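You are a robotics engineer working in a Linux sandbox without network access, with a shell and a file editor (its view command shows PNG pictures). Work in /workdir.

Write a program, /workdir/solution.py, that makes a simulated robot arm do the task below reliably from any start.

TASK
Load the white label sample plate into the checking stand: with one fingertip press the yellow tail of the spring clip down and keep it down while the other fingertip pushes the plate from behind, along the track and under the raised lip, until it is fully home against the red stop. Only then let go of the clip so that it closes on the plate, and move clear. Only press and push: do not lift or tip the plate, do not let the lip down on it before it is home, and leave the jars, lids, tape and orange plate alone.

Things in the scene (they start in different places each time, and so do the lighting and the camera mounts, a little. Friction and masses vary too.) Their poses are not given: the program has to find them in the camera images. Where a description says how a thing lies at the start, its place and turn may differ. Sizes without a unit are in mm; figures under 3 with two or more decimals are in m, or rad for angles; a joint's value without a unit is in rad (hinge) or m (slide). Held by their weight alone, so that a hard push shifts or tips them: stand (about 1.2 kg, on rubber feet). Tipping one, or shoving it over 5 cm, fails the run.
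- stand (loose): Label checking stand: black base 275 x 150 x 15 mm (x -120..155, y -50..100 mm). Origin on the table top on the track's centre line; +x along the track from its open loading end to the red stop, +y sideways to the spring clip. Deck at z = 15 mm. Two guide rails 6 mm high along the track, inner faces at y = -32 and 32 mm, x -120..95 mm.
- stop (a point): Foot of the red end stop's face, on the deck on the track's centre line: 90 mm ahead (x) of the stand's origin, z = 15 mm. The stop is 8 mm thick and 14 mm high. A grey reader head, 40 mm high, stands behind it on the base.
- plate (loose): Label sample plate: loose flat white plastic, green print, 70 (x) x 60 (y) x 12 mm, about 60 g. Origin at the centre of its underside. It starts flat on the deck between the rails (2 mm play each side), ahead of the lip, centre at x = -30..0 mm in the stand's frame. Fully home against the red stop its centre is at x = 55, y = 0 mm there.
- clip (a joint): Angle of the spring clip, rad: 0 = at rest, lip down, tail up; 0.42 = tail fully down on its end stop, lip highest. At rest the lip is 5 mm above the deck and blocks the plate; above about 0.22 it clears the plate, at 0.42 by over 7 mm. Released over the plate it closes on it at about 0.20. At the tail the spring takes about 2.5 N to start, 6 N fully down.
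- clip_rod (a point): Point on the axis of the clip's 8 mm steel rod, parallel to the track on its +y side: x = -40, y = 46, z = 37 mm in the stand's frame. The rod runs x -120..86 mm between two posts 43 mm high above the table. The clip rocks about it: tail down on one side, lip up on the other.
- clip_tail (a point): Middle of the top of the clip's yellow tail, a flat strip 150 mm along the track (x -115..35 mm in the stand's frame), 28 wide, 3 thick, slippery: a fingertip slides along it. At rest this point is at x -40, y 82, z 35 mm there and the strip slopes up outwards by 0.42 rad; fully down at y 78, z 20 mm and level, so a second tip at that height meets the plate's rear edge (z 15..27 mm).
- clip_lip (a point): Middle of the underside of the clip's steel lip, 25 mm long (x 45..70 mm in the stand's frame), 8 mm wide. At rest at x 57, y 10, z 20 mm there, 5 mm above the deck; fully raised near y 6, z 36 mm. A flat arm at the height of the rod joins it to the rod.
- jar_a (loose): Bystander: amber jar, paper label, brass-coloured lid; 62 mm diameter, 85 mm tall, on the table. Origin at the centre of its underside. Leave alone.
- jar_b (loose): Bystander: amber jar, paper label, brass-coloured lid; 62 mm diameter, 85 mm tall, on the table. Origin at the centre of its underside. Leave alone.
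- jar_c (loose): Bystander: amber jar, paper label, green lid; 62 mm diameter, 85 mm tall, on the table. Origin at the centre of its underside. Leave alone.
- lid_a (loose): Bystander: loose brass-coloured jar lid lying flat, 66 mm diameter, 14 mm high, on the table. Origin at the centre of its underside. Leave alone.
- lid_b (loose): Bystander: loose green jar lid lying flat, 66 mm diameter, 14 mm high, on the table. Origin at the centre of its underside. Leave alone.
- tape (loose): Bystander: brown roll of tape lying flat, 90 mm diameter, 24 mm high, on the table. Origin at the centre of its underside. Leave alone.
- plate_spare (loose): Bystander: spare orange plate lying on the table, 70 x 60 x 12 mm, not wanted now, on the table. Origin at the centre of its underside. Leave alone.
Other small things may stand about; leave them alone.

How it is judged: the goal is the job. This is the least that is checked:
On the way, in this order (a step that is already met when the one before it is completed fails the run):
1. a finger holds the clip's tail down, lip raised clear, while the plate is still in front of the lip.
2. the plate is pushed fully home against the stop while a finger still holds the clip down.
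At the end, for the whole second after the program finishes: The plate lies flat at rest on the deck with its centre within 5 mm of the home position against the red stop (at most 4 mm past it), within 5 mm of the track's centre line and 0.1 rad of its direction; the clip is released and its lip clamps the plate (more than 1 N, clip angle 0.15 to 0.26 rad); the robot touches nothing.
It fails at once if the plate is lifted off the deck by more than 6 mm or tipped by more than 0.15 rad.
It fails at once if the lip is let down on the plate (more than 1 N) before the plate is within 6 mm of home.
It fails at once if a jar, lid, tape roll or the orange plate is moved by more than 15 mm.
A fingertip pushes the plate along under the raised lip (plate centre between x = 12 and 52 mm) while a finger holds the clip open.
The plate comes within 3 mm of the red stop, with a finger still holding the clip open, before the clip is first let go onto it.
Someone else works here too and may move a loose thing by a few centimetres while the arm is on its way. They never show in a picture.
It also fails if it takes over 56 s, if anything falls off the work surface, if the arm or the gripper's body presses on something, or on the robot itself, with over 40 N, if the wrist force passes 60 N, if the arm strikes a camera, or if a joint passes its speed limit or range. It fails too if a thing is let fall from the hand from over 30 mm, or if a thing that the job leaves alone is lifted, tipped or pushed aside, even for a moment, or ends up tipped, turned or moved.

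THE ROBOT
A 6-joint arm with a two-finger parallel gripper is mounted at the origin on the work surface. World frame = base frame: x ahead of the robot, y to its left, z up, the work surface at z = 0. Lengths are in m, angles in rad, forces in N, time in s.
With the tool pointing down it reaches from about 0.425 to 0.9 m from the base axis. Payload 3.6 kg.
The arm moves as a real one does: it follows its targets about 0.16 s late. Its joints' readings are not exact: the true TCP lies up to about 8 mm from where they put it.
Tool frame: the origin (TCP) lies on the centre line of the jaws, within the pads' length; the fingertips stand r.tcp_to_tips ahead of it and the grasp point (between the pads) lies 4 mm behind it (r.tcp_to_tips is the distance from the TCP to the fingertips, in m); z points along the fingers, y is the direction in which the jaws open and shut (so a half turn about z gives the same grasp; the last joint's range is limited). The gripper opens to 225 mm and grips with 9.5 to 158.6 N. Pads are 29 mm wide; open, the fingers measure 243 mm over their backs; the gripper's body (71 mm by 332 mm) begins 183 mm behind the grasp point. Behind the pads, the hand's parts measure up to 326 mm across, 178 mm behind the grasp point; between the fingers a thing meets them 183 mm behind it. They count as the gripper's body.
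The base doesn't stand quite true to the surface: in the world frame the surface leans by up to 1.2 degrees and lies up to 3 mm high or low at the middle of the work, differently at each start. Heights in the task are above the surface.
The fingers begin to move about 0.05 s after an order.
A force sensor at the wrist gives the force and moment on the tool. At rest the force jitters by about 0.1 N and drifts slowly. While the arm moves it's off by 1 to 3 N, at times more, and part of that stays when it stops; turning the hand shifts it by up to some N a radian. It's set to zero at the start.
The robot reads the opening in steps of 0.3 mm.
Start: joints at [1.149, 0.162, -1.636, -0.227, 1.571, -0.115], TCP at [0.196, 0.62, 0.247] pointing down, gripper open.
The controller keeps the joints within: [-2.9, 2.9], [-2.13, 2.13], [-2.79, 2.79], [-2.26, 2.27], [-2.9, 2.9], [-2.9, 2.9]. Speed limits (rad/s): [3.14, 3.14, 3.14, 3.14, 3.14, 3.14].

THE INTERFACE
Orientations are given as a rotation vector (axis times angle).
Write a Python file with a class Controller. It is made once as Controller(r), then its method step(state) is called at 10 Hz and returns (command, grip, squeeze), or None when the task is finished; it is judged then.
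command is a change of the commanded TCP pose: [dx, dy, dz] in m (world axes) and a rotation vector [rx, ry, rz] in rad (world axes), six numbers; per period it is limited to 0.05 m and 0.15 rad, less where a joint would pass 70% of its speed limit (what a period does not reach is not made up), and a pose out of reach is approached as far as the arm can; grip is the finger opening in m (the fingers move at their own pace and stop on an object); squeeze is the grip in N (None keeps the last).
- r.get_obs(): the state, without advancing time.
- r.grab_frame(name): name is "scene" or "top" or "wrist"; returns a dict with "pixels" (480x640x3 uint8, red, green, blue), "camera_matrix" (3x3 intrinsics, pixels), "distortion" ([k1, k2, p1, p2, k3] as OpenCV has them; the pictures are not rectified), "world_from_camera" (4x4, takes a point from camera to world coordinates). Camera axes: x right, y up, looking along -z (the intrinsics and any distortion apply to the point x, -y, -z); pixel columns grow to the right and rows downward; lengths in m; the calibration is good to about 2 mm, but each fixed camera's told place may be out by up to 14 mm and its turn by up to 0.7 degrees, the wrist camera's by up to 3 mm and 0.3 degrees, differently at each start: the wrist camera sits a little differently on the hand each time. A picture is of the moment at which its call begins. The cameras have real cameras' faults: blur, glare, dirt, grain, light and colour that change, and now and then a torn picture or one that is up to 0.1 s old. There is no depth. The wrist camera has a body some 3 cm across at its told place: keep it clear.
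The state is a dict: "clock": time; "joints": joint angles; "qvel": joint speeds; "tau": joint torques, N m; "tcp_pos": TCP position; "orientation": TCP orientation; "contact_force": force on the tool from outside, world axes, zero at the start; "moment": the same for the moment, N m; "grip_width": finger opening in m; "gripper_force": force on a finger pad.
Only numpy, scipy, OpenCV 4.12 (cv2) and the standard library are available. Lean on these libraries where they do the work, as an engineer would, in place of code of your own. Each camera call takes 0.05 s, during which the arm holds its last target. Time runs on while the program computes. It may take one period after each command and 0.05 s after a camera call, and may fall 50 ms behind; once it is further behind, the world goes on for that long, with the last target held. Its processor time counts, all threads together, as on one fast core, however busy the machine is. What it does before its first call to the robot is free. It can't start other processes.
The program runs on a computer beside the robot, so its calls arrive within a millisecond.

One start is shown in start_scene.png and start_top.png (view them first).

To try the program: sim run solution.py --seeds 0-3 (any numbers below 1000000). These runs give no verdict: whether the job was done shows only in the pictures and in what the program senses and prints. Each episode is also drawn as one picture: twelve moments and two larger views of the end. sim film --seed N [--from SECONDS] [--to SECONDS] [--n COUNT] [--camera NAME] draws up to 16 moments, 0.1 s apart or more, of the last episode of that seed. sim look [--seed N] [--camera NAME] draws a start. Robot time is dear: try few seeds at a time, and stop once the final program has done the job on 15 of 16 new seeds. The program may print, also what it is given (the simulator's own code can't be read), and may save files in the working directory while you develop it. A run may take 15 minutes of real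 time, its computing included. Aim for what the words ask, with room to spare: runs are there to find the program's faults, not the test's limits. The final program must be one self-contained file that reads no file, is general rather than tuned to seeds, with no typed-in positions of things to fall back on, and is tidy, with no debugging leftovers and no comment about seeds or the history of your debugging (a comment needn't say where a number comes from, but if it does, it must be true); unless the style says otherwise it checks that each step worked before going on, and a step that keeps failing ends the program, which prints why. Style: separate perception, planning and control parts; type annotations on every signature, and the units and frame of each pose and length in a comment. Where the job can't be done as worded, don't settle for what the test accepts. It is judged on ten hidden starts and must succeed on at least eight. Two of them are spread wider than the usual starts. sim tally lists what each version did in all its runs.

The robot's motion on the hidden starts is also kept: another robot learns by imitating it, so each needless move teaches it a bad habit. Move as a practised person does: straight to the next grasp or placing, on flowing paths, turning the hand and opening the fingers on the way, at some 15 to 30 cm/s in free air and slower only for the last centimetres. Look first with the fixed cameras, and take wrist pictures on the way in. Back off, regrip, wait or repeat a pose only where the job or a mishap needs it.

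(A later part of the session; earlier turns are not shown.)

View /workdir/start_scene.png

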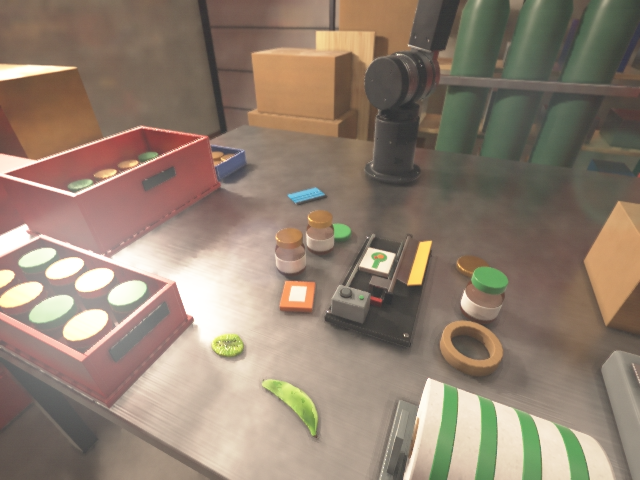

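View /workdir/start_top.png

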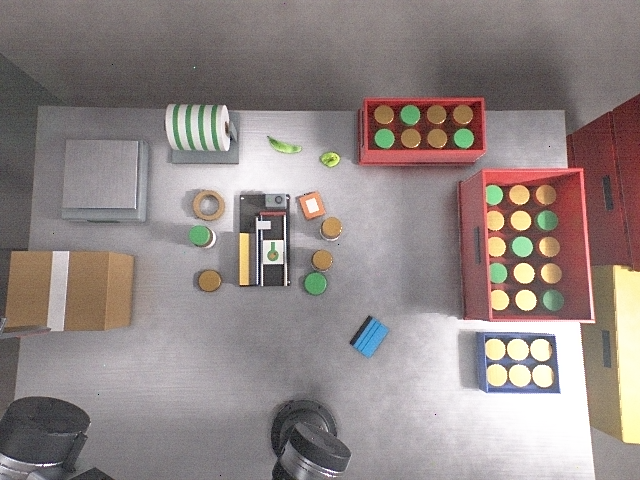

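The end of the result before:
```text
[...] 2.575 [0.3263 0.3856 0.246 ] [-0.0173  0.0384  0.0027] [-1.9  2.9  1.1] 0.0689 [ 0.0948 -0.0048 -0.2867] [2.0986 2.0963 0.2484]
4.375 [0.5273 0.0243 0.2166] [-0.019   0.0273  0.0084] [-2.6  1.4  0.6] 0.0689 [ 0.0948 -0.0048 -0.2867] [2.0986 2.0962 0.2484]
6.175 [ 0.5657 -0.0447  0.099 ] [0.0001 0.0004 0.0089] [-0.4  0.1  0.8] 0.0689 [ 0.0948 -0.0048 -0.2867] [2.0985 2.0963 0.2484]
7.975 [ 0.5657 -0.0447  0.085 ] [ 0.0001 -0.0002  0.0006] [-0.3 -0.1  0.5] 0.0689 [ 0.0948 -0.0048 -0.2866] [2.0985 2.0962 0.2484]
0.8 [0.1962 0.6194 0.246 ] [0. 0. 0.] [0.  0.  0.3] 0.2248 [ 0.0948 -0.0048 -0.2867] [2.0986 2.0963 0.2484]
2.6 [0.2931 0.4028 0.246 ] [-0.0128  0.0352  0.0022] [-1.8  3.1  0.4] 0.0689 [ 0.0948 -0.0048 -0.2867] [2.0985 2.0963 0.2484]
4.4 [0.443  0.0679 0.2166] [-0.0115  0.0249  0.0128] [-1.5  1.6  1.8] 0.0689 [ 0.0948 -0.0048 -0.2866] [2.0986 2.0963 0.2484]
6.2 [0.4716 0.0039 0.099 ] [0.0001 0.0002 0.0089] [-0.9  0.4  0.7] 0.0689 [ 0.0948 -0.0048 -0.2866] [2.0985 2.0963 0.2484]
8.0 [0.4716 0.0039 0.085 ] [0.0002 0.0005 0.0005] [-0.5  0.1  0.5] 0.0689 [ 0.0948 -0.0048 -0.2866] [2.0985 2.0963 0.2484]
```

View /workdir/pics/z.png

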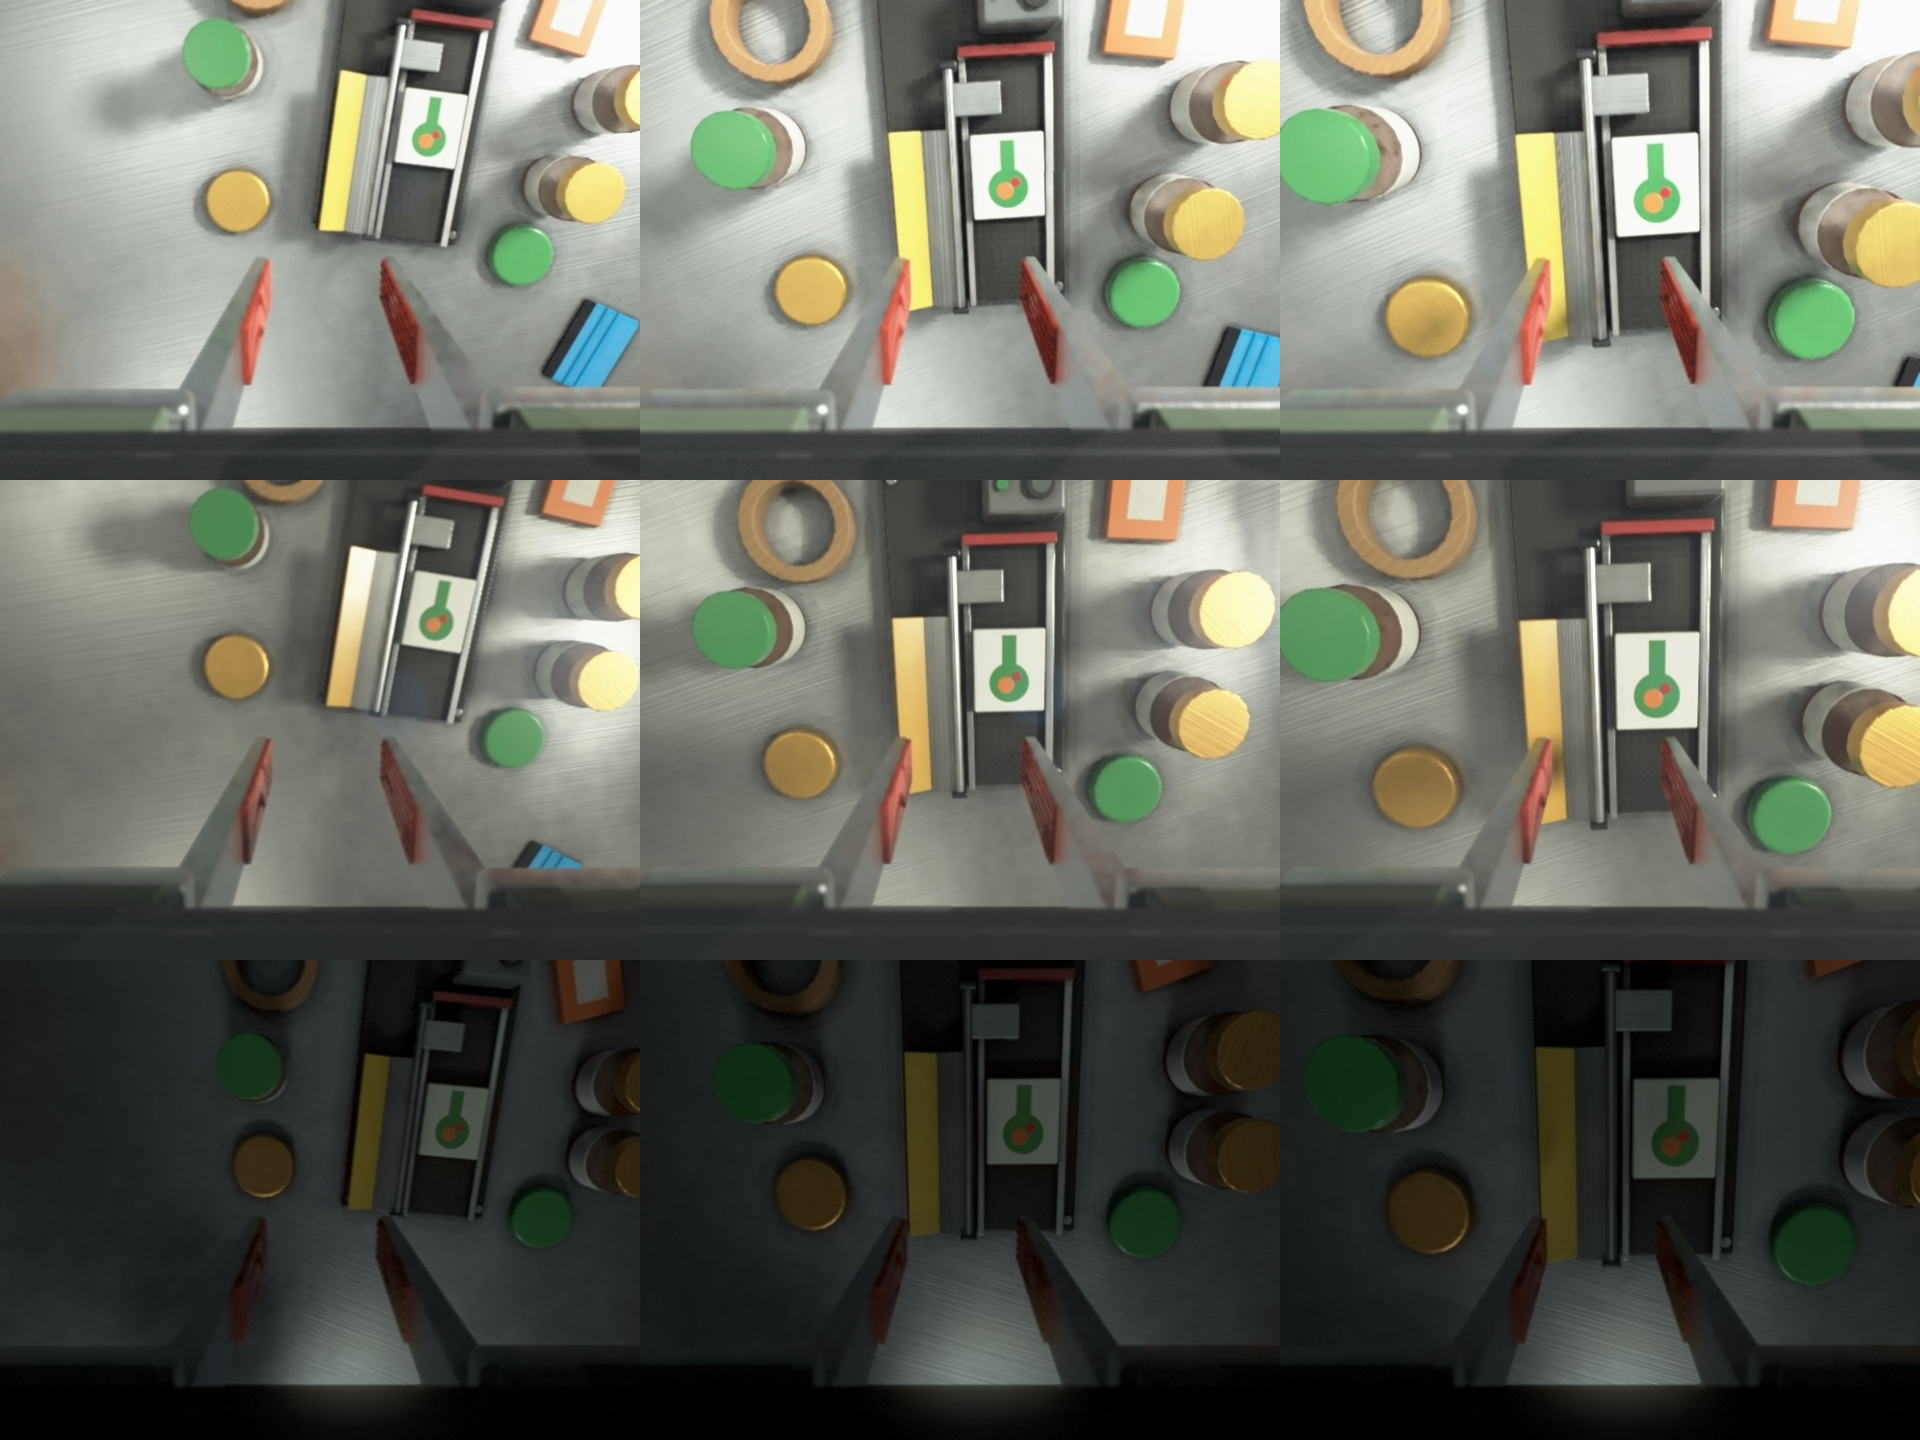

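```bash
cd /workdir; cat > dev/v2.py <<'E'
import pickle,glob,cv2,numpy as np
rows=[]
for n,fn in enumerate(sorted(glob.glob('data/p1*'))):
    fix,est,log=pickle.load(open(fn,'rb'))
    im=log[47][1]['pixels'][0:360,210:460].astype(float);im=255*(im/np.percentile(im,99.5)).clip(0,1)**.7
    rows.append(cv2.resize(im.astype(np.uint8),None,fx=3,fy=3,interpolation=cv2.INTER_CUBIC))
    print([int(l[1]['pixels'].mean()) for l in log],fix['top']['pixels'].mean(),log[0][1]['camera_matrix'],log[0][1]['distortion'])
cv2.imwrite('pics/z.png',np.hstack(rows)[...,::-1])
E
python3 dev/v2.py
```

View /workdir/pics/z.png

View /workdir/pics/film_4_1.png

```text
[136, 136, 137, 134, 140, 140, 141, 141, 142, 138, 143, 145, 146, 145, 146, 146, 143, 141, 141, 146, 141, 142, 148, 142, 145, 146, 148, 149, 150, 151, 154, 152, 148, 149, 149, 147, 150, 147, 147, 147, 147, 144, 147, 147, 147, 147, 145, 147, 148] 173.18167751736112 [[487.55333333   0.         318.19333333]
 [  0.         487.55333333 235.60666667]
 [  0.           0.           1.        ]] [0. 0. 0. 0. 0.]
[106, 106, 106, 107, 107, 107, 110, 109, 113, 112, 111, 113, 114, 115, 114, 115, 112, 112, 114, 116, 111, 113, 113, 113, 113, 115, 114, 116, 117, 116, 117, 118, 118, 116, 119, 117, 113, 116, 118, 120, 117, 117, 116, 117, 117, 117, 117, 117, 118] 123.01682400173611 [[487.55333333   0.         318.19333333]
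 [  0.         487.55333333 235.60666667]
 [  0.           0.           1.        ]] [0. 0. 0. 0. 0.]
[30, 31, 31, 31, 31, 32, 31, 31, 33, 31, 31, 31, 31, 31, 33, 31, 32, 32, 32, 31, 31, 31, 32, 33, 32, 34, 31, 30, 31, 30, 31, 31, 31, 31, 30, 31, 31, 31, 31, 31, 31, 31, 31, 31, 31, 31, 30, 31, 30] 164.44220486111112 [[487.55333333   0.         318.19333333]
 [  0.         487.55333333 235.60666667]
 [  0.           0.           1.        ]] [0. 0. 0. 0. 0.]
```

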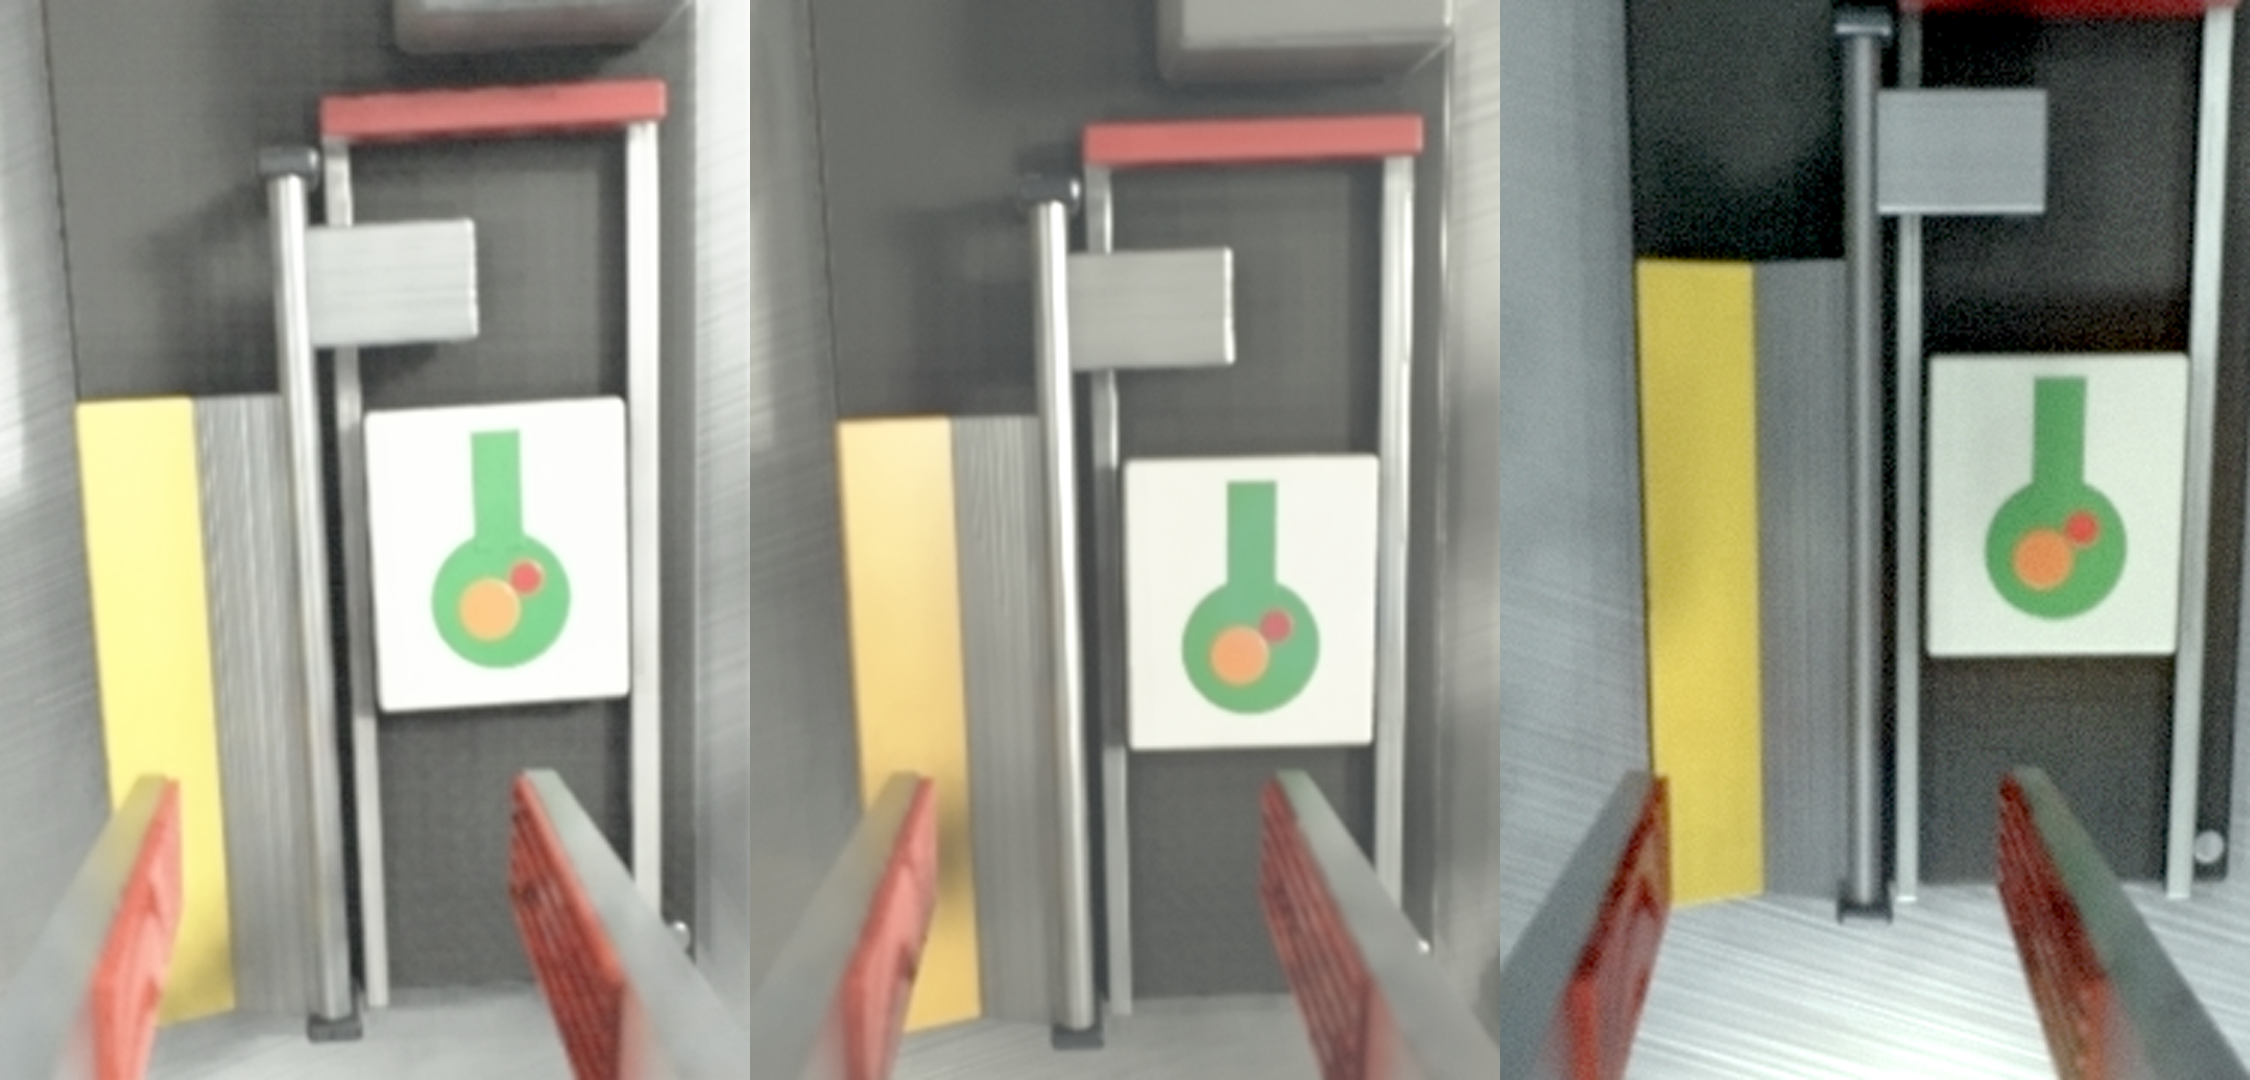

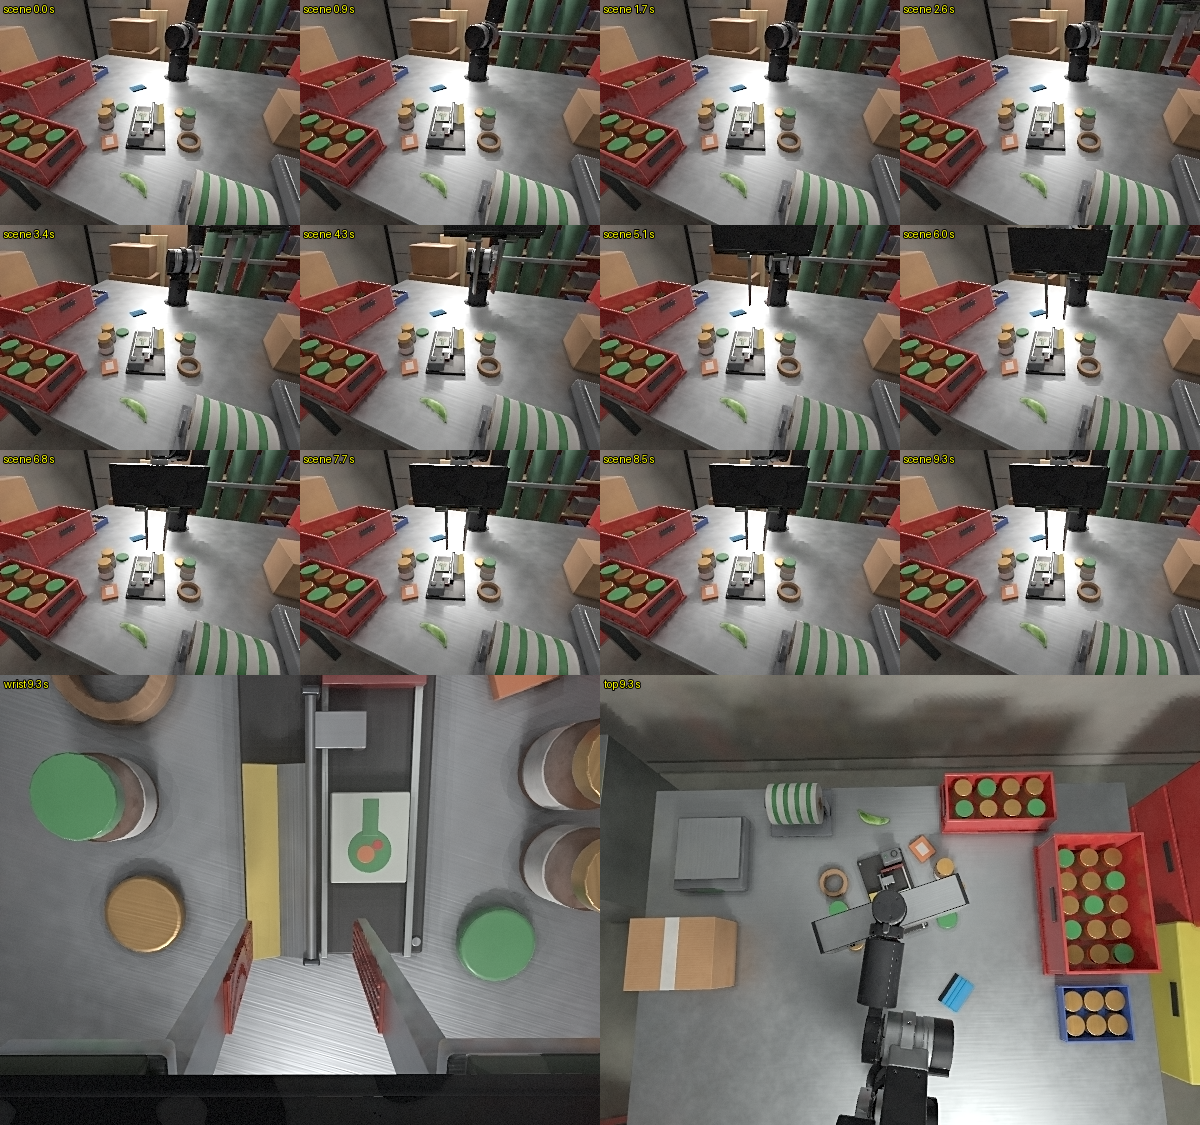

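```bash
cd /workdir; cat > dev/kin.py <<'E'
import pickle,glob,numpy as np
from scipy.optimize import least_squares
np.set_printoptions(precision=4,suppress=True,linewidth=200)
Q=[];P=[]
for fn in sorted(glob.glob('data/p1*')):
    fix,est,log=pickle.load(open(fn,'rb'))
    for st,f,p in log: Q.append(st['joints']);P.append(st['tcp_pos'])
    print(Q[-1],P[-1])
Q=np.array(Q);P=np.array(P)
r=P[:,0]*np.cos(Q[:,0])+P[:,1]*np.sin(Q[:,0]);l=-P[:,0]*np.sin(Q[:,0])+P[:,1]*np.cos(Q[:,0]);print(l.mean(),l.std())
def fk(p,q2,q3):
    a=q2+p[4];b=q2-q3+p[5]
    return p[0]+p[2]*np.sin(a)+p[3]*np.sin(b),p[1]+p[2]*np.cos(a)+p[3]*np.cos(b)
s=least_squares(lambda p:np.concatenate(np.array(fk(p,Q[:,1],Q[:,2]))-[r,P[:,2]]),[0,0,.4,.4,0,0]);print(s.x,np.abs(s.fun).max())
for z in(.03,.1,.25):
  for R in (.3,.35,.4,.45):
    q=least_squares(lambda q:np.array(fk(s.x,*q))-[np.sqrt(R*R-l.mean()**2),z],[0,-2]).x;print(z,R,q,np.pi/2-q[0]+q[1])
E
python3 dev/kin.py
cat > dev/part_perc.py <<'E'
"""Load the label sample plate into the checking stand.

One fingertip holds the clip's tail down and slides along it while the other
pushes the plate home; the hand then rises, which lets the clip close.

Units: m, rad, N, s.  Frames:
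  world  the robot's base frame, z up;
  stand  origin on the table under the track's centre line, x towards the red
         stop, y towards the clip, z up;
  tool   origin at the TCP, z along the fingers, y across the jaws.
"""
from __future__ import annotations

from dataclasses import dataclass
from typing import Any, Generator, Optional

import cv2
import numpy as np
from scipy.ndimage import gaussian_filter1d
from scipy.optimize import least_squares
from scipy.spatial.transform import Rotation

MM = 1e-3
UP = np.array([0.0, 0.0, 1.0])

# The stand and the plate (m, stand frame).
ROD = np.array([0.0, 46.0, 37.0]) * MM      # a point on the clip's axis
CLIP_OPEN = 0.42                            # rad, tail on its end stop
TAIL_Y = 78 * MM                            # middle of the tail when fully down
TAIL_DOWN_Z = 20 * MM                       # top of the tail when fully down
TAIL_REAR_X = -115 * MM
PLATE_LENGTH = 70 * MM
PLATE_TOP_Z = 27 * MM
HOME_X = 55 * MM                            # plate centre when against the stop

# The fingers (m, tool frame).
FINGER_WIDTH = 29 * MM                      # along x
FINGER_THICKNESS = 9 * MM                   # along y


@dataclass(frozen=True)
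class Pose:
    """A frame in the world: its origin (m, world) and its rotation (world from frame)."""

    pos: np.ndarray
    rot: Rotation

    @staticmethod
    def level(pos: np.ndarray, yaw: float) -> Pose:
        """An upright frame at pos (m, world), turned by yaw (rad) about world z."""
        return Pose(np.asarray(pos, float), Rotation.from_euler("z", yaw))

    @property
    def yaw(self) -> float:
        """Heading of the frame's x axis (rad, world)."""
        return float(self.rot.as_euler("ZYX")[0])

    def to_world(self, points: np.ndarray) -> np.ndarray:
        """Points in this frame (m) as world points (m)."""
        return self.rot.apply(points) + self.pos

    def from_world(self, points: np.ndarray) -> np.ndarray:
        """World points (m) as points in this frame (m)."""
        return self.rot.apply(points - self.pos, inverse=True)


# ----------------------------------------------------------------------------
# Perception
# ----------------------------------------------------------------------------

BRIGHT, YELLOW, RED = range(3)              # the channels of colour_features


def colour_features(rgb: np.ndarray) -> np.ndarray:
    """Brightness, yellowness and redness of an RGB picture."""
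    mix = np.array([[1 / 3, 1 / 3, 1 / 3], [0.4, 0.4, -0.8], [0.7, -0.7, 0.0]])
    return cv2.transform(rgb.astype(np.float32), mix)


class Picture:
    """One camera frame, which can be read at world points."""

    def __init__(self, frame: dict[str, Any]) -> None:
        features = cv2.GaussianBlur(colour_features(frame["pixels"]), (0, 0), 0.8)
        self.features = features / max(float(np.percentile(features[::8, ::8, BRIGHT], 95)), 1.0)
        self.matrix = np.asarray(frame["camera_matrix"], float)
        self.distortion = np.asarray(frame["distortion"], float)
        mount = np.asarray(frame["world_from_camera"], float)
        self.origin = mount[:3, 3]                          # m, world
        self.axes = mount[:3, :3] * [1.0, -1.0, -1.0]       # OpenCV's camera axes, world

    def project(self, points: np.ndarray) -> np.ndarray:
        """Pixels (..., 2) of points (..., 3) (m, world)."""
        rays = (points - self.origin) @ self.axes
        if self.distortion.any():
            pixels, _ = cv2.projectPoints(rays.reshape(-1, 3), np.zeros(3), np.zeros(3),
                                          self.matrix, self.distortion)
            return pixels.reshape(*points.shape[:-1], 2)
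        return (rays / rays[..., 2:]) @ self.matrix[:2].T

    def sample(self, points: np.ndarray, outside: float = np.nan) -> np.ndarray:
        """Colour features at a grid (rows, columns, 3) of points (m, world)."""
        return cv2.remap(self.features, self.project(points).astype(np.float32), None,
                         cv2.INTER_LINEAR, borderValue=(outside, 0.0, 0.0))


@dataclass(frozen=True)
class Sighting:
    """The stand's pose (world) and the plate centre's x (m, stand frame)."""

    stand: Pose
    plate_x: float


class StandFinder:
    """Finds the stand roughly, by matching a drawing of it to a plan view of the table."""

    PLAN_Z = 27 * MM                        # height of the plan view, above the table
    EXTENT = (-132, 104, -60, 112)          # of the drawing: x0, x1, y0, y1 (mm, stand frame)
    PATCHES = (                             # x0, x1, y0, y1 (mm, stand frame) and RGB
        ((-120, 155, -50, 100), (50, 50, 50)),      # base
        ((-115, 35, 50, 69), (130, 130, 130)),      # web of the clip
        ((-115, 35, 69, 95), (230, 200, 90)),       # tail
        ((-120, 95, -38, -32), (180, 180, 180)),    # rails
        ((-120, 95, 32, 38), (150, 150, 150)),
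        ((-120, 86, 42, 50), (160, 160, 160)),      # rod
        ((-50, 20, -30, 30), (195, 210, 195)),      # plate, at its mean start
        ((45, 70, 6, 42), (160, 160, 160)),         # arm of the lip
        ((90, 98, -38, 38), (180, 60, 60)),         # stop
    )
    MIN_SCORE = 0.5

    def __init__(self, cell: float) -> None:
        """cell is the size of one pixel of the plan view (m)."""
        self.cell = cell
        x0, x1, y0, y1 = self.EXTENT
        drawing = np.full((y1 - y0, x1 - x0, 3), 140, np.uint8)
        for (xa, xb, ya, yb), colour in self.PATCHES:
            drawing[ya - y0:yb - y0, xa - x0:xb - x0] = colour
        self.template = colour_features(cv2.resize(
            drawing, None, fx=MM / cell, fy=MM / cell, interpolation=cv2.INTER_AREA))
        self.corner = np.array([x0, y0]) * MM + cell / 2    # first cell (m, stand frame)

    def find(self, picture: Picture, centre: np.ndarray, reach: float,
             yaws: np.ndarray) -> Optional[Pose]:
        """The best match within reach (m) of centre (m, world) among yaws (rad, world)."""
        half = int((reach + 0.14) / self.cell)
        steps = np.arange(-half, half + 1) * self.cell
        grid = np.dstack([*np.meshgrid(steps, steps), np.full((len(steps),) * 2, self.PLAN_Z)])
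        plan = picture.sample(grid + centre, outside=0.4)
        best_score, best = self.MIN_SCORE, None
        for yaw in yaws:
            turn = cv2.getRotationMatrix2D((half, half), np.degrees(yaw), 1.0)
            turned = cv2.warpAffine(plan, turn, plan.shape[:2], borderMode=cv2.BORDER_REPLICATE)
            _, score, _, place = cv2.minMaxLoc(
                cv2.matchTemplate(turned, self.template, cv2.TM_CCOEFF_NORMED))
            if score > best_score:
                offset = np.append(steps[list(place)] - self.corner, 0.0)
                best_score, best = score, Pose.level(Pose.level(centre, yaw).to_world(offset), yaw)
        self.score = best_score
        return best


class EdgeModel:
    """Points on the stand's edges at one clip angle; fits the stand's pose to a picture."""

    # From, to (mm, stand frame), the side on which the channel is higher, the channel.
    FIXED_EDGES = (
        ((-110, -38, 21), (85, -38, 21), (0, 1, 0), BRIGHT),        # outside of the far rail
        ((40, -32, 19), (85, -32, 19), (0, -1, 0), BRIGHT),         # insides of the rails
        ((-115, -32, 19), (-70, -32, 19), (0, -1, 0), BRIGHT),
        ((-115, 32, 21), (-70, 32, 21), (0, 1, 0), BRIGHT),
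        ((98, -32, 29), (98, 32, 29), (-1, 0, 0), RED),             # stop
        ((90, -28, 17), (90, 28, 17), (1, 0, 0), RED),
    )
    CLIP_EDGES = (                                                  # with the clip at rest
        ((-110, 94.8, 40.7), (30, 94.8, 40.7), (0, -1, 0), YELLOW),  # tail
        ((-110, 69.2, 29.3), (30, 69.2, 29.3), (0, 1, 0), YELLOW),
        ((35, 72, 30.5), (35, 92, 39.5), (-1, 0, 0), BRIGHT),
        ((-115, 72, 30.5), (-115, 92, 39.5), (1, 0, 0), YELLOW),
        ((45, 9, 38.5), (45, 29, 38.5), (1, 0, 0), BRIGHT),         # arm of the lip
        ((70, 9, 38.5), (70, 29, 38.5), (-1, 0, 0), BRIGHT),
    )
    SPACING = 4 * MM                        # between points along an edge
    STEP = 0.25 * MM                        # between samples across an edge
    MIN_SLOPE = 0.02 / MM                   # weakest edge, in picture brightness per m
    NOISE = 0.6 * MM                        # of one edge point
    LEAN = 0.004                            # rad, how firmly the fit is held upright

    def __init__(self, clip_angle: float) -> None:
        """clip_angle in rad, 0 at rest."""
        points, normals, channels = [], [], []
        for edges, angle in ((self.FIXED_EDGES, 0.0), (self.CLIP_EDGES, clip_angle)):
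            rock = Rotation.from_euler("x", -angle)
            for start, end, normal, channel in edges:
                ends = rock.apply(np.array([start, end]) * MM - ROD) + ROD
                count = 2 + int(np.linalg.norm(ends[1] - ends[0]) / self.SPACING)
                points.append(np.linspace(*ends, count))
                normals += [normal] * count
                channels += [channel] * count
        self.points = np.vstack(points)                     # m, stand frame
        self.normals = np.array(normals, float)             # stand frame
        self.channels = np.array(channels)

    def _find_edges(self, picture: Picture, stand: Pose,
                    reach: float) -> tuple[np.ndarray, np.ndarray]:
        """How far (m, up to reach) along its normal each point's edge lies, and if it was seen."""
        across = np.arange(-reach - MM, reach + MM, self.STEP)
        lines = (stand.to_world(self.points)[:, None]
                 + across[:, None] * stand.rot.apply(self.normals)[:, None])
        profiles = picture.sample(lines)[np.arange(len(lines)), :, self.channels]
        slopes = gaussian_filter1d(profiles, 2.0, order=1, mode="nearest") / self.STEP
        offsets = across[np.nan_to_num(slopes).argmax(axis=1)]
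        return offsets, (slopes.max(axis=1) > self.MIN_SLOPE) & (np.abs(offsets) < reach)

    def _adjust(self, picture: Picture, stand: Pose, offsets: np.ndarray,
                seen: np.ndarray) -> Pose:
        """The stand pose (world) that best puts the seen points on their edges."""
        points, normals = self.points[seen], stand.rot.apply(self.normals[seen])
        found = stand.to_world(points) + offsets[seen, None] * normals
        # Each edge found spans a plane with the camera; its point has to lie in that plane.
        planes = np.cross(found - picture.origin, np.cross(normals, stand.rot.apply(UP)))
        planes /= np.linalg.norm(planes, axis=1, keepdims=True)

        def pose(params: np.ndarray) -> Pose:
            return Pose(params[:3], Rotation.from_euler("ZYX", params[3:]))

        def residuals(params: np.ndarray) -> np.ndarray:
            misses = np.sum((pose(params).to_world(points) - picture.origin) * planes, axis=1)
            return np.concatenate([misses / self.NOISE, np.repeat(params[4:] / self.LEAN / 3, 9)])

        start = np.concatenate([stand.pos, stand.rot.as_euler("ZYX")])
        return pose(least_squares(residuals, start, loss="cauchy", x_scale=[1, 1, 3, 10, 30, 30],
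                                  ftol=1e-4, max_nfev=12).x)

    def fit(self, picture: Picture, stand: Pose) -> Optional[Pose]:
        """Refine a stand pose (world) that is right to a few mm; None if it does not fit."""
        for reach in (6 * MM, 3 * MM, 2 * MM):
            offsets, seen = self._find_edges(picture, stand, reach)
            if seen.mean() < 0.3:
                return None
            stand = self._adjust(picture, stand, offsets, seen)
        offsets, seen = self._find_edges(picture, stand, 2 * MM)
        good = seen & (np.abs(offsets) < MM)
        crosswise = self.normals[:, 0] != 0
        self.dbg = offsets, seen, good[crosswise].mean(), good[~crosswise].mean()
        return stand if min(good[crosswise].mean(), good[~crosswise].mean()) > 0.35 else None


def find_plate(picture: Picture, stand: Pose) -> Optional[float]:
    """The plate centre's x (m, stand frame), from its white margins on the dark track."""
    step = 0.25 * MM
    xs = np.arange(-115 * MM, 100 * MM, step)
    ys = np.array([-26, -24, -22, -20, 20, 22, 24, 26]) * MM
    grid = np.dstack([*np.meshgrid(xs, ys), np.full((len(ys), len(xs)), PLATE_TOP_Z)])
    white = picture.sample(stand.to_world(grid.reshape(-1, 3)).reshape(grid.shape), 0.0)[..., BRIGHT]
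    profile = white.mean(axis=0)
    slope = gaussian_filter1d(profile, 3.0, order=1) / step
    span = round(PLATE_LENGTH / step)
    rear = int(np.argmax(slope[:-span] - slope[span:]))
    near = slice(max(rear - 8, 0), rear + 9)
    rear = near.start + int(np.argmax(slope[near]))
    inside = np.percentile(profile[rear + 8:rear + span - 8], 20)
    if slope[rear] < 0.04 / MM or inside < 1.2 * profile[max(rear - 16, 0)]:
        return None
    return float(xs[rear] + PLATE_LENGTH / 2)
E
cat > dev/t1.py <<'E'
import sys,pickle,glob,time;sys.path.insert(0,'dev')
from part_perc import *
cv2.setNumThreads(1)
np.set_printoptions(precision=1,suppress=True,linewidth=200)
F=StandFinder(.007);W=StandFinder(.004);E=EdgeModel(0);offs=[]
for fn in sorted(glob.glob('data/p1*')):
    fix,est,log=pickle.load(open(fn,'rb'))
    for n in('scene','top'):
        t=time.time();s=F.find(Picture(fix[n]),np.array([.6,0,0]),.3,np.radians(np.arange(-72,73,6)));print(n,F.score,s and (s.pos*1e3,s.yaw),time.time()-t)
    for st,f,p in log[20:44]:
        t=time.time();P=Picture(f);c=W.find(P,s.pos,.08,s.yaw+np.radians(np.arange(-18,19,3)));t1=time.time()-t
        r=c and E.fit(P,c)
        if r: print(st['tcp_pos']*1e3,round(W.score,2),r.pos*1e3,r.rot.as_euler('ZYX',True),np.array(E.dbg[2:])*100,np.array(find_plate(P,r) or np.nan)*1e3,round(t1,3),round(time.time()-t,3));offs.append(np.where(E.dbg[1],E.dbg[0],np.nan))
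        else: print('none',W.score)
o=np.array(offs)*1e3;i=0
for e in E.FIXED_EDGES+E.CLIP_EDGES:
    n=2+int(np.linalg.norm(np.subtract(e[0],e[1])*MM)/E.SPACING);print(e,[round(float(np.nanmedian(x[:,i:i+n])),2) for x in np.array_split(o,3)],np.isfinite(o[:,i:i+n]).mean().round(2));i+=n
E
python3 dev/t1.py
```

```text
[-0.1201  0.0357 -2.3218 -0.7877  1.5701  0.2645] [0.5052 0.0141 0.0855]
[-0.211   0.1692 -2.1645 -0.764   1.5701  0.1037] [ 0.5658 -0.045   0.0856]
[-0.1506 -0.0441 -2.4011 -0.7872  1.5716 -0.4648] [0.4718 0.0044 0.0855]
0.07478517186925503 9.552721183032378e-05
[ 0.2384 -0.0937  0.4243  0.3451  0.0066  0.0015] 0.002471814109058945
0.03 0.3 [-0.4134 -2.8625] -0.8782679243430815
0.03 0.35 [-0.1927 -2.7774] -1.0138962531651128
0.03 0.4 [-0.0434 -2.6681] -1.0538757243483237
0.03 0.45 [ 0.0722 -2.5465] -1.0478609896515598
0.1 0.3 [-0.6785 -2.6603] -0.41097145294181336
0.1 0.35 [-0.4612 -2.6048] -0.5727992374872772
0.1 0.4 [-0.2834 -2.5231] -0.66890565519927
0.1 0.45 [-0.1357 -2.423 ] -0.7164607562608909
0.25 0.3 [-0.7632 -2.2304] 0.10363661426819792
0.25 0.35 [-0.6125 -2.1964] -0.013122568020071057
0.25 0.4 [-0.4676 -2.1422] -0.10384293262577593
0.25 0.45 [-0.33   -2.0698] -0.1690548032038548
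scene 0.5671265721321106 (array([532.1, -58.4,   0. ]), -0.3141592653589793) 0.07668519020080566
top 0.7001978754997253 (array([565.3, -47.1,   0. ]), -0.3141592653589793) 0.0659322738647461
[410.7 204.3 247. ] 0.56 [538.6 -40.4   1.4] [-19.4   0.6  -0.5] [57.4 77.9] -5.249999999999935 0.031 0.044
[422.5 175.9 244.9] 0.59 [538.9 -39.6   2.4] [-19.4   0.7  -0.3] [68.9 84.7] -5.249999999999935 0.028 0.044
[436.2 149.7 242.3] 0.63 [539.9 -39.1   3.5] [-19.1   0.1  -0.3] [49.2 85.3] -5.499999999999935 0.029 0.054
[448.8 124.9 236.9] 0.67 [540.5 -38.8   3.7] [-19.    0.   -0.1] [49.2 96.3] -5.499999999999935 0.039 0.061
[460.6 101.9 229.9] 0.71 [540.8 -38.6   4.1] [-19.    0.1  -0.1] [ 49.2 100. ] -5.499999999999935 0.041 0.063
[471.3  81.  221.5] 0.74 [541.1 -38.5   4. ] [-19.    0.1  -0.1] [ 52.5 100. ] -5.499999999999935 0.04 0.056
[480.8  62.5 211.1] 0.76 [541.4 -38.4   4.4] [-19.    0.1  -0.1] [ 70.5 100. ] -5.499999999999935 0.028 0.039
[488.9  46.7 200.2] 0.78 [541.8 -38.4   4.4] [-19.    0.   -0.1] [ 82. 100.] -5.249999999999935 0.03 0.042
[495.5  33.8 189.4] 0.78 [541.8 -38.4   4.4] [-19.    0.   -0.1] [100. 100.] -5.249999999999935 0.028 0.039
[500.4  24.1 178.5] 0.77 [542.1 -38.4   4.3] [-18.9   0.   -0. ] [96.7 99.4] -5.499999999999935 0.029 0.042
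[503.6  17.9 167.5] 0.76 [542.1 -38.5   4.4] [-18.9   0.1  -0. ] [100.   92.6] -5.249999999999935 0.028 0.04
[504.9  15.2 156.6] 0.76 [542.2 -38.6   4.1] [-18.8   0.1  -0.1] [95.1 90.2] -5.249999999999935 0.029 0.041
[505.1  14.8 145.8] 0.76 [542.3 -38.8   2.5] [-18.9  -0.   -0.1] [96.7 89. ] -5.249999999999935 0.028 0.038
[505.2  14.7 135.3] 0.75 [542.3 -38.8   3.9] [-18.8   0.1  -0.1] [96.7 88.3] -5.249999999999935 0.029 0.042
[505.2  14.7 125.4] 0.74 [542.3 -39.    3.7] [-18.8   0.1  -0.1] [98.4 89. ] -5.249999999999935 0.03 0.042
[505.2  14.7 116.2] 0.74 [542.3 -39.1   3.6] [-18.8   0.1  -0.1] [93.4 87.7] -5.249999999999935 0.03 0.048
[505.2  14.7 107.9] 0.73 [542.4 -39.3   3.7] [-18.8   0.1  -0.2] [78.7 87.7] -5.499999999999935 0.04 0.058
[505.2  14.6 100.6] 0.73 [542.4 -39.4   3.4] [-18.8   0.1  -0.2] [90.2 84.7] -5.499999999999935 0.035 0.048
[505.1  14.5  94.6] 0.72 [542.4 -39.5   3.3] [-18.8   0.1  -0.2] [93.4 84. ] -5.499999999999935 0.03 0.043
[505.1  14.5  90. ] 0.72 [542.5 -39.6   3.3] [-18.8   0.   -0.2] [86.9 82.8] -5.499999999999935 0.032 0.047
[505.2  14.4  87. ] 0.72 [542.6 -39.6   3.3] [-18.8   0.1  -0.2] [80.3 83.4] -5.499999999999935 0.034 0.052
[505.2  14.4  85.8] 0.72 [542.6 -39.6   3.1] [-18.8   0.   -0.1] [80.3 82.2] -5.499999999999935 0.035 0.053
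[505.2  14.5  85.6] 0.72 [542.5 -39.6   3.2] [-18.8   0.   -0.2] [86.9 82.8] -5.499999999999935 0.029 0.04
[505.2  14.4  85.6] 0.72 [542.5 -39.6   3.2] [-18.8   0.   -0.2] [82.  83.4] -5.499999999999935 0.03 0.042
scene 0.5619983077049255 (array([611. , -94.9,   0. ]), -0.20943951023931956) 0.06851387023925781
top 0.7271437644958496 (array([ 621., -102.,    0.]), -0.3141592653589793) 0.06311321258544922
[447.3 162.6 244.8] 0.55 [597.2 -97.6  -3.2] [-16.6   0.2  -0.6] [44.3 71.2] -11.749999999999941 0.03 0.044
[462.9 132.3 241.2] 0.59 [597.3 -96.2  -1.7] [-16.7   0.7  -0.2] [60.7 90.8] -11.249999999999941 0.03 0.042
[478.9 103.6 237.2] 0.62 [597.8 -95.9  -1.3] [-16.6   0.4  -0.3] [59. 92.] -11.499999999999941 0.03 0.042
[494.   76.6 231.7] 0.65 [598.9 -95.3   0. ] [-16.3  -0.1  -0.4] [42.6 85.3] -11.749999999999941 0.031 0.043
[508.3  51.6 225.1] 0.67 [599.7 -95.    0.7] [-16.2  -0.3  -0.3] [44.3 83.4] -11.749999999999941 0.03 0.047
[522.2  28.8 217.6] 0.7 [599.4 -95.   -0.4] [-16.3   0.1  -0.3] [75.4 84.7] -11.499999999999941 0.03 0.04
[535.2   8.4 209.1] 0.73 [599.9 -94.9  -0.4] [-16.3  -0.   -0.2] [77.  87.1] -11.499999999999941 0.031 0.042
[545.7  -9.1 199.3] 0.75 [600.2 -94.7  -0.4] [-16.2  -0.1  -0.1] [88.5 93.3] -11.499999999999941 0.031 0.042
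[555.4 -23.6 190.6] 0.77 [600.5 -94.7  -0.6] [-16.2  -0.1  -0.1] [100.   94.5] -11.749999999999941 0.032 0.042
[563.8 -34.7 182.4] 0.78 [600.5 -94.7  -1. ] [-16.   -0.1  -0.2] [100.   78.5] -11.499999999999941 0.03 0.042
[565.7 -41.2 169.4] 0.78 [600.5 -94.7  -1.3] [-16.   -0.1  -0.2] [100.   72.4] -11.499999999999941 0.031 0.042
[566.3 -43.9 157.4] 0.79 [600.5 -94.7  -1.5] [-16.    0.   -0.2] [98.4 70.6] -11.499999999999941 0.029 0.04
[566.1 -44.3 146.1] 0.78 [600.6 -94.8  -1.6] [-15.9  -0.   -0.2] [98.4 68.1] -11.499999999999941 0.031 0.042
[566.  -44.3 135.5] 0.78 [600.6 -94.8  -1.8] [-16.    0.   -0.2] [98.4 66.9] -11.499999999999941 0.031 0.043
[565.9 -44.3 125.5] 0.78 [600.7 -94.9  -1.9] [-16.   -0.   -0.2] [88.5 66.3] -11.749999999999941 0.031 0.043
[565.8 -44.3 116.2] 0.77 [600.7 -95.   -1.8] [-16.   -0.   -0.2] [98.4 66.9] -11.499999999999941 0.032 0.042
[565.8 -44.3 107.9] 0.77 [600.8 -95.1  -2. ] [-15.9  -0.   -0.2] [98.4 64.4] -11.749999999999941 0.03 0.04
[565.8 -44.3 100.6] 0.77 [600.8 -95.1  -2. ] [-16.    0.   -0.2] [98.4 66.9] -11.749999999999941 0.031 0.041
[565.8 -44.3  94.6] 0.76 [600.9 -95.1  -1.9] [-16.   -0.   -0.2] [98.4 64.4] -11.749999999999941 0.03 0.04
[565.8 -44.3  90. ] 0.76 [600.9 -95.1  -1.9] [-16.    0.   -0.2] [98.4 66.9] -11.499999999999941 0.032 0.042
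[565.8 -44.3  87. ] 0.75 [600.9 -95.2  -2. ] [-16.    0.   -0.2] [98.4 64.4] -11.499999999999941 0.029 0.04
[565.9 -44.3  85.8] 0.75 [600.8 -95.2  -2. ] [-16.    0.   -0.2] [98.4 66.3] -11.499999999999941 0.03 0.04
[565.9 -44.3  85.6] 0.75 [600.9 -95.2  -2.1] [-16.    0.   -0.2] [96.7 62.6] -11.749999999999941 0.031 0.041
[565.9 -44.3  85.6] 0.75 [600.9 -95.2  -2. ] [-16.   -0.   -0.2] [98.4 64.4] -11.749999999999941 0.031 0.041
scene 0.5 None 0.06366229057312012
top 0.8480409979820251 (array([560.1,  -5.1,   0. ]), 0.3141592653589793) 0.06162762641906738
[388.  197.  247.1] 0.72 [560.7 -25.8  -3.8] [17.7  1.4 -0.8] [75.4 88.3] -20.49999999999995 0.029 0.041
[397.9 168.2 243. ] 0.74 [560.5 -18.   -3.4] [18.3  1.4 -0.8] [95.1 92.6] -20.24999999999995 0.031 0.042
[409.8 141.4 241.2] 0.77 [560.8 -17.3  -2.3] [18.3  1.2 -0.8] [96.7 95.1] -20.24999999999995 0.03 0.042
[421.1 116.2 236.3] 0.79 [561.1 -17.1  -2.2] [18.3  1.3 -0.8] [95.1 98.8] -20.24999999999995 0.031 0.043
[431.5  92.8 229.4] 0.81 [561.5 -16.8  -1.9] [18.3  1.  -1. ] [100.   98.2] -20.24999999999995 0.033 0.047
[441.1  71.6 221.3] 0.82 [561.7 -16.5  -1.3] [18.3  1.1 -0.8] [100. 100.] -20.24999999999995 0.032 0.046
[449.8  52.8 211.5] 0.83 [561.7 -16.1  -0.1] [18.3  1.  -0.5] [95.1 99.4] -19.999999999999947 0.032 0.046
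[457.1  36.7 200.6] 0.83 [561.8 -16.    0.5] [18.3  1.1 -0.3] [82.  99.4] -19.749999999999947 0.031 0.044
[463.   23.5 189.6] 0.83 [562.1 -16.    0.3] [18.3  1.  -0.3] [86.9 99.4] -19.749999999999947 0.034 0.046
[467.4  13.7 178.6] 0.82 [562.5 -16.1   1.1] [19.1  0.3 -0. ] [75.4 87.7] -19.749999999999947 0.033 0.044
[470.3   7.3 167.6] 0.82 [562.5 -16.    0.3] [18.5  0.8 -0.2] [ 82. 100.] -19.749999999999947 0.03 0.045
[471.5   4.6 156.6] 0.82 [562.6 -16.    0. ] [18.5  0.8 -0.2] [ 85.2 100. ] -19.999999999999947 0.032 0.044
[471.7   4.1 145.8] 0.81 [562.7 -16.1  -0.1] [18.5  0.7 -0.2] [ 80.3 100. ] -19.999999999999947 0.033 0.046
[471.7   4.1 135.4] 0.81 [563.1 -16.2  -1.3] [18.5  0.4 -0.2] [83.6 99.4] -19.999999999999947 0.03 0.041
[471.7   4.1 125.5] 0.8 [563.2 -16.2  -0.3] [18.6  0.5 -0.3] [93.4 99.4] -20.24999999999995 0.03 0.039
[471.7   4.1 116.2] 0.79 [562.9 -16.5  -0.9] [18.5  1.1 -0.2] [49.2 98.8] -19.999999999999947 0.03 0.042
[471.7   4.1 107.9] 0.78 [563.6 -16.2  -0.3] [18.7  0.2 -0.3] [59. 92.] -20.49999999999995 0.03 0.042
[471.7   4.1 100.7] 0.77 [563.6 -16.3  -0.3] [18.7  0.2 -0.3] [63.9 93.9] -20.24999999999995 0.029 0.048
[471.7   4.1  94.6] 0.77 [563.7 -16.3  -0.2] [18.7  0.2 -0.3] [55.7 92. ] -20.49999999999995 0.04 0.057
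[471.7   4.1  90. ] 0.76 [563.6 -16.5  -0.4] [18.7  0.3 -0.3] [65.6 92. ] -20.49999999999995 0.04 0.059
[471.7   4.1  87. ] 0.76 [563.7 -16.5  -0.5] [18.6  0.3 -0.3] [68.9 90.8] -20.49999999999995 0.041 0.061
[471.7   4.1  85.8] 0.75 [563.7 -16.5  -0.5] [18.6  0.3 -0.3] [65.6 90.8] -20.49999999999995 0.039 0.055
[471.8   4.1  85.6] 0.75 [563.5 -16.6  -0.4] [18.6  0.4 -0.3] [63.9 92.6] -20.24999999999995 0.039 0.058
[471.8   4.1  85.6] 0.75 [563.6 -16.6  -0.4] [18.6  0.4 -0.3] [63.9 92.6] -20.24999999999995 0.04 0.058
((-110, -38, 21), (85, -38, 21), (0, 1, 0), 0) [-0.25, -0.25, 0.0] 0.97
((40, -32, 19), (85, -32, 19), (0, -1, 0), 0) [-0.5, -0.25, 0.25] 0.97
((-115, -32, 19), (-70, -32, 19), (0, -1, 0), 0) [-0.25, -0.25, 0.5] 0.85
((-115, 32, 21), (-70, 32, 21), (0, 1, 0), 0) [-0.5, -0.5, -0.5] 1.0
((98, -32, 29), (98, 32, 29), (-1, 0, 0), 2) [0.75, 0.75, 0.25] 0.84
((90, -28, 17), (90, 28, 17), (1, 0, 0), 2) [0.5, 0.5, -0.25] 0.91
((-110, 94.8, 40.7), (30, 94.8, 40.7), (0, -1, 0), 1) [0.25, 0.0, 0.0] 0.91
((-110, 69.2, 29.3), (30, 69.2, 29.3), (0, 1, 0), 1) [0.25, 1.0, 0.5] 0.98
((35, 72, 30.5), (35, 92, 39.5), (-1, 0, 0), 0) [-0.5, -0.25, -0.25] 1.0
((-115, 72, 30.5), (-115, 92, 39.5), (1, 0, 0), 1) [0.25, 0.25, 0.5] 0.94
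((45, 9, 38.5), (45, 29, 38.5), (1, 0, 0), 0) [0.0, 0.0, -0.25] 1.0
((70, 9, 38.5), (70, 29, 38.5), (-1, 0, 0), 0) [0.25, 0.25, 0.0] 1.0
```

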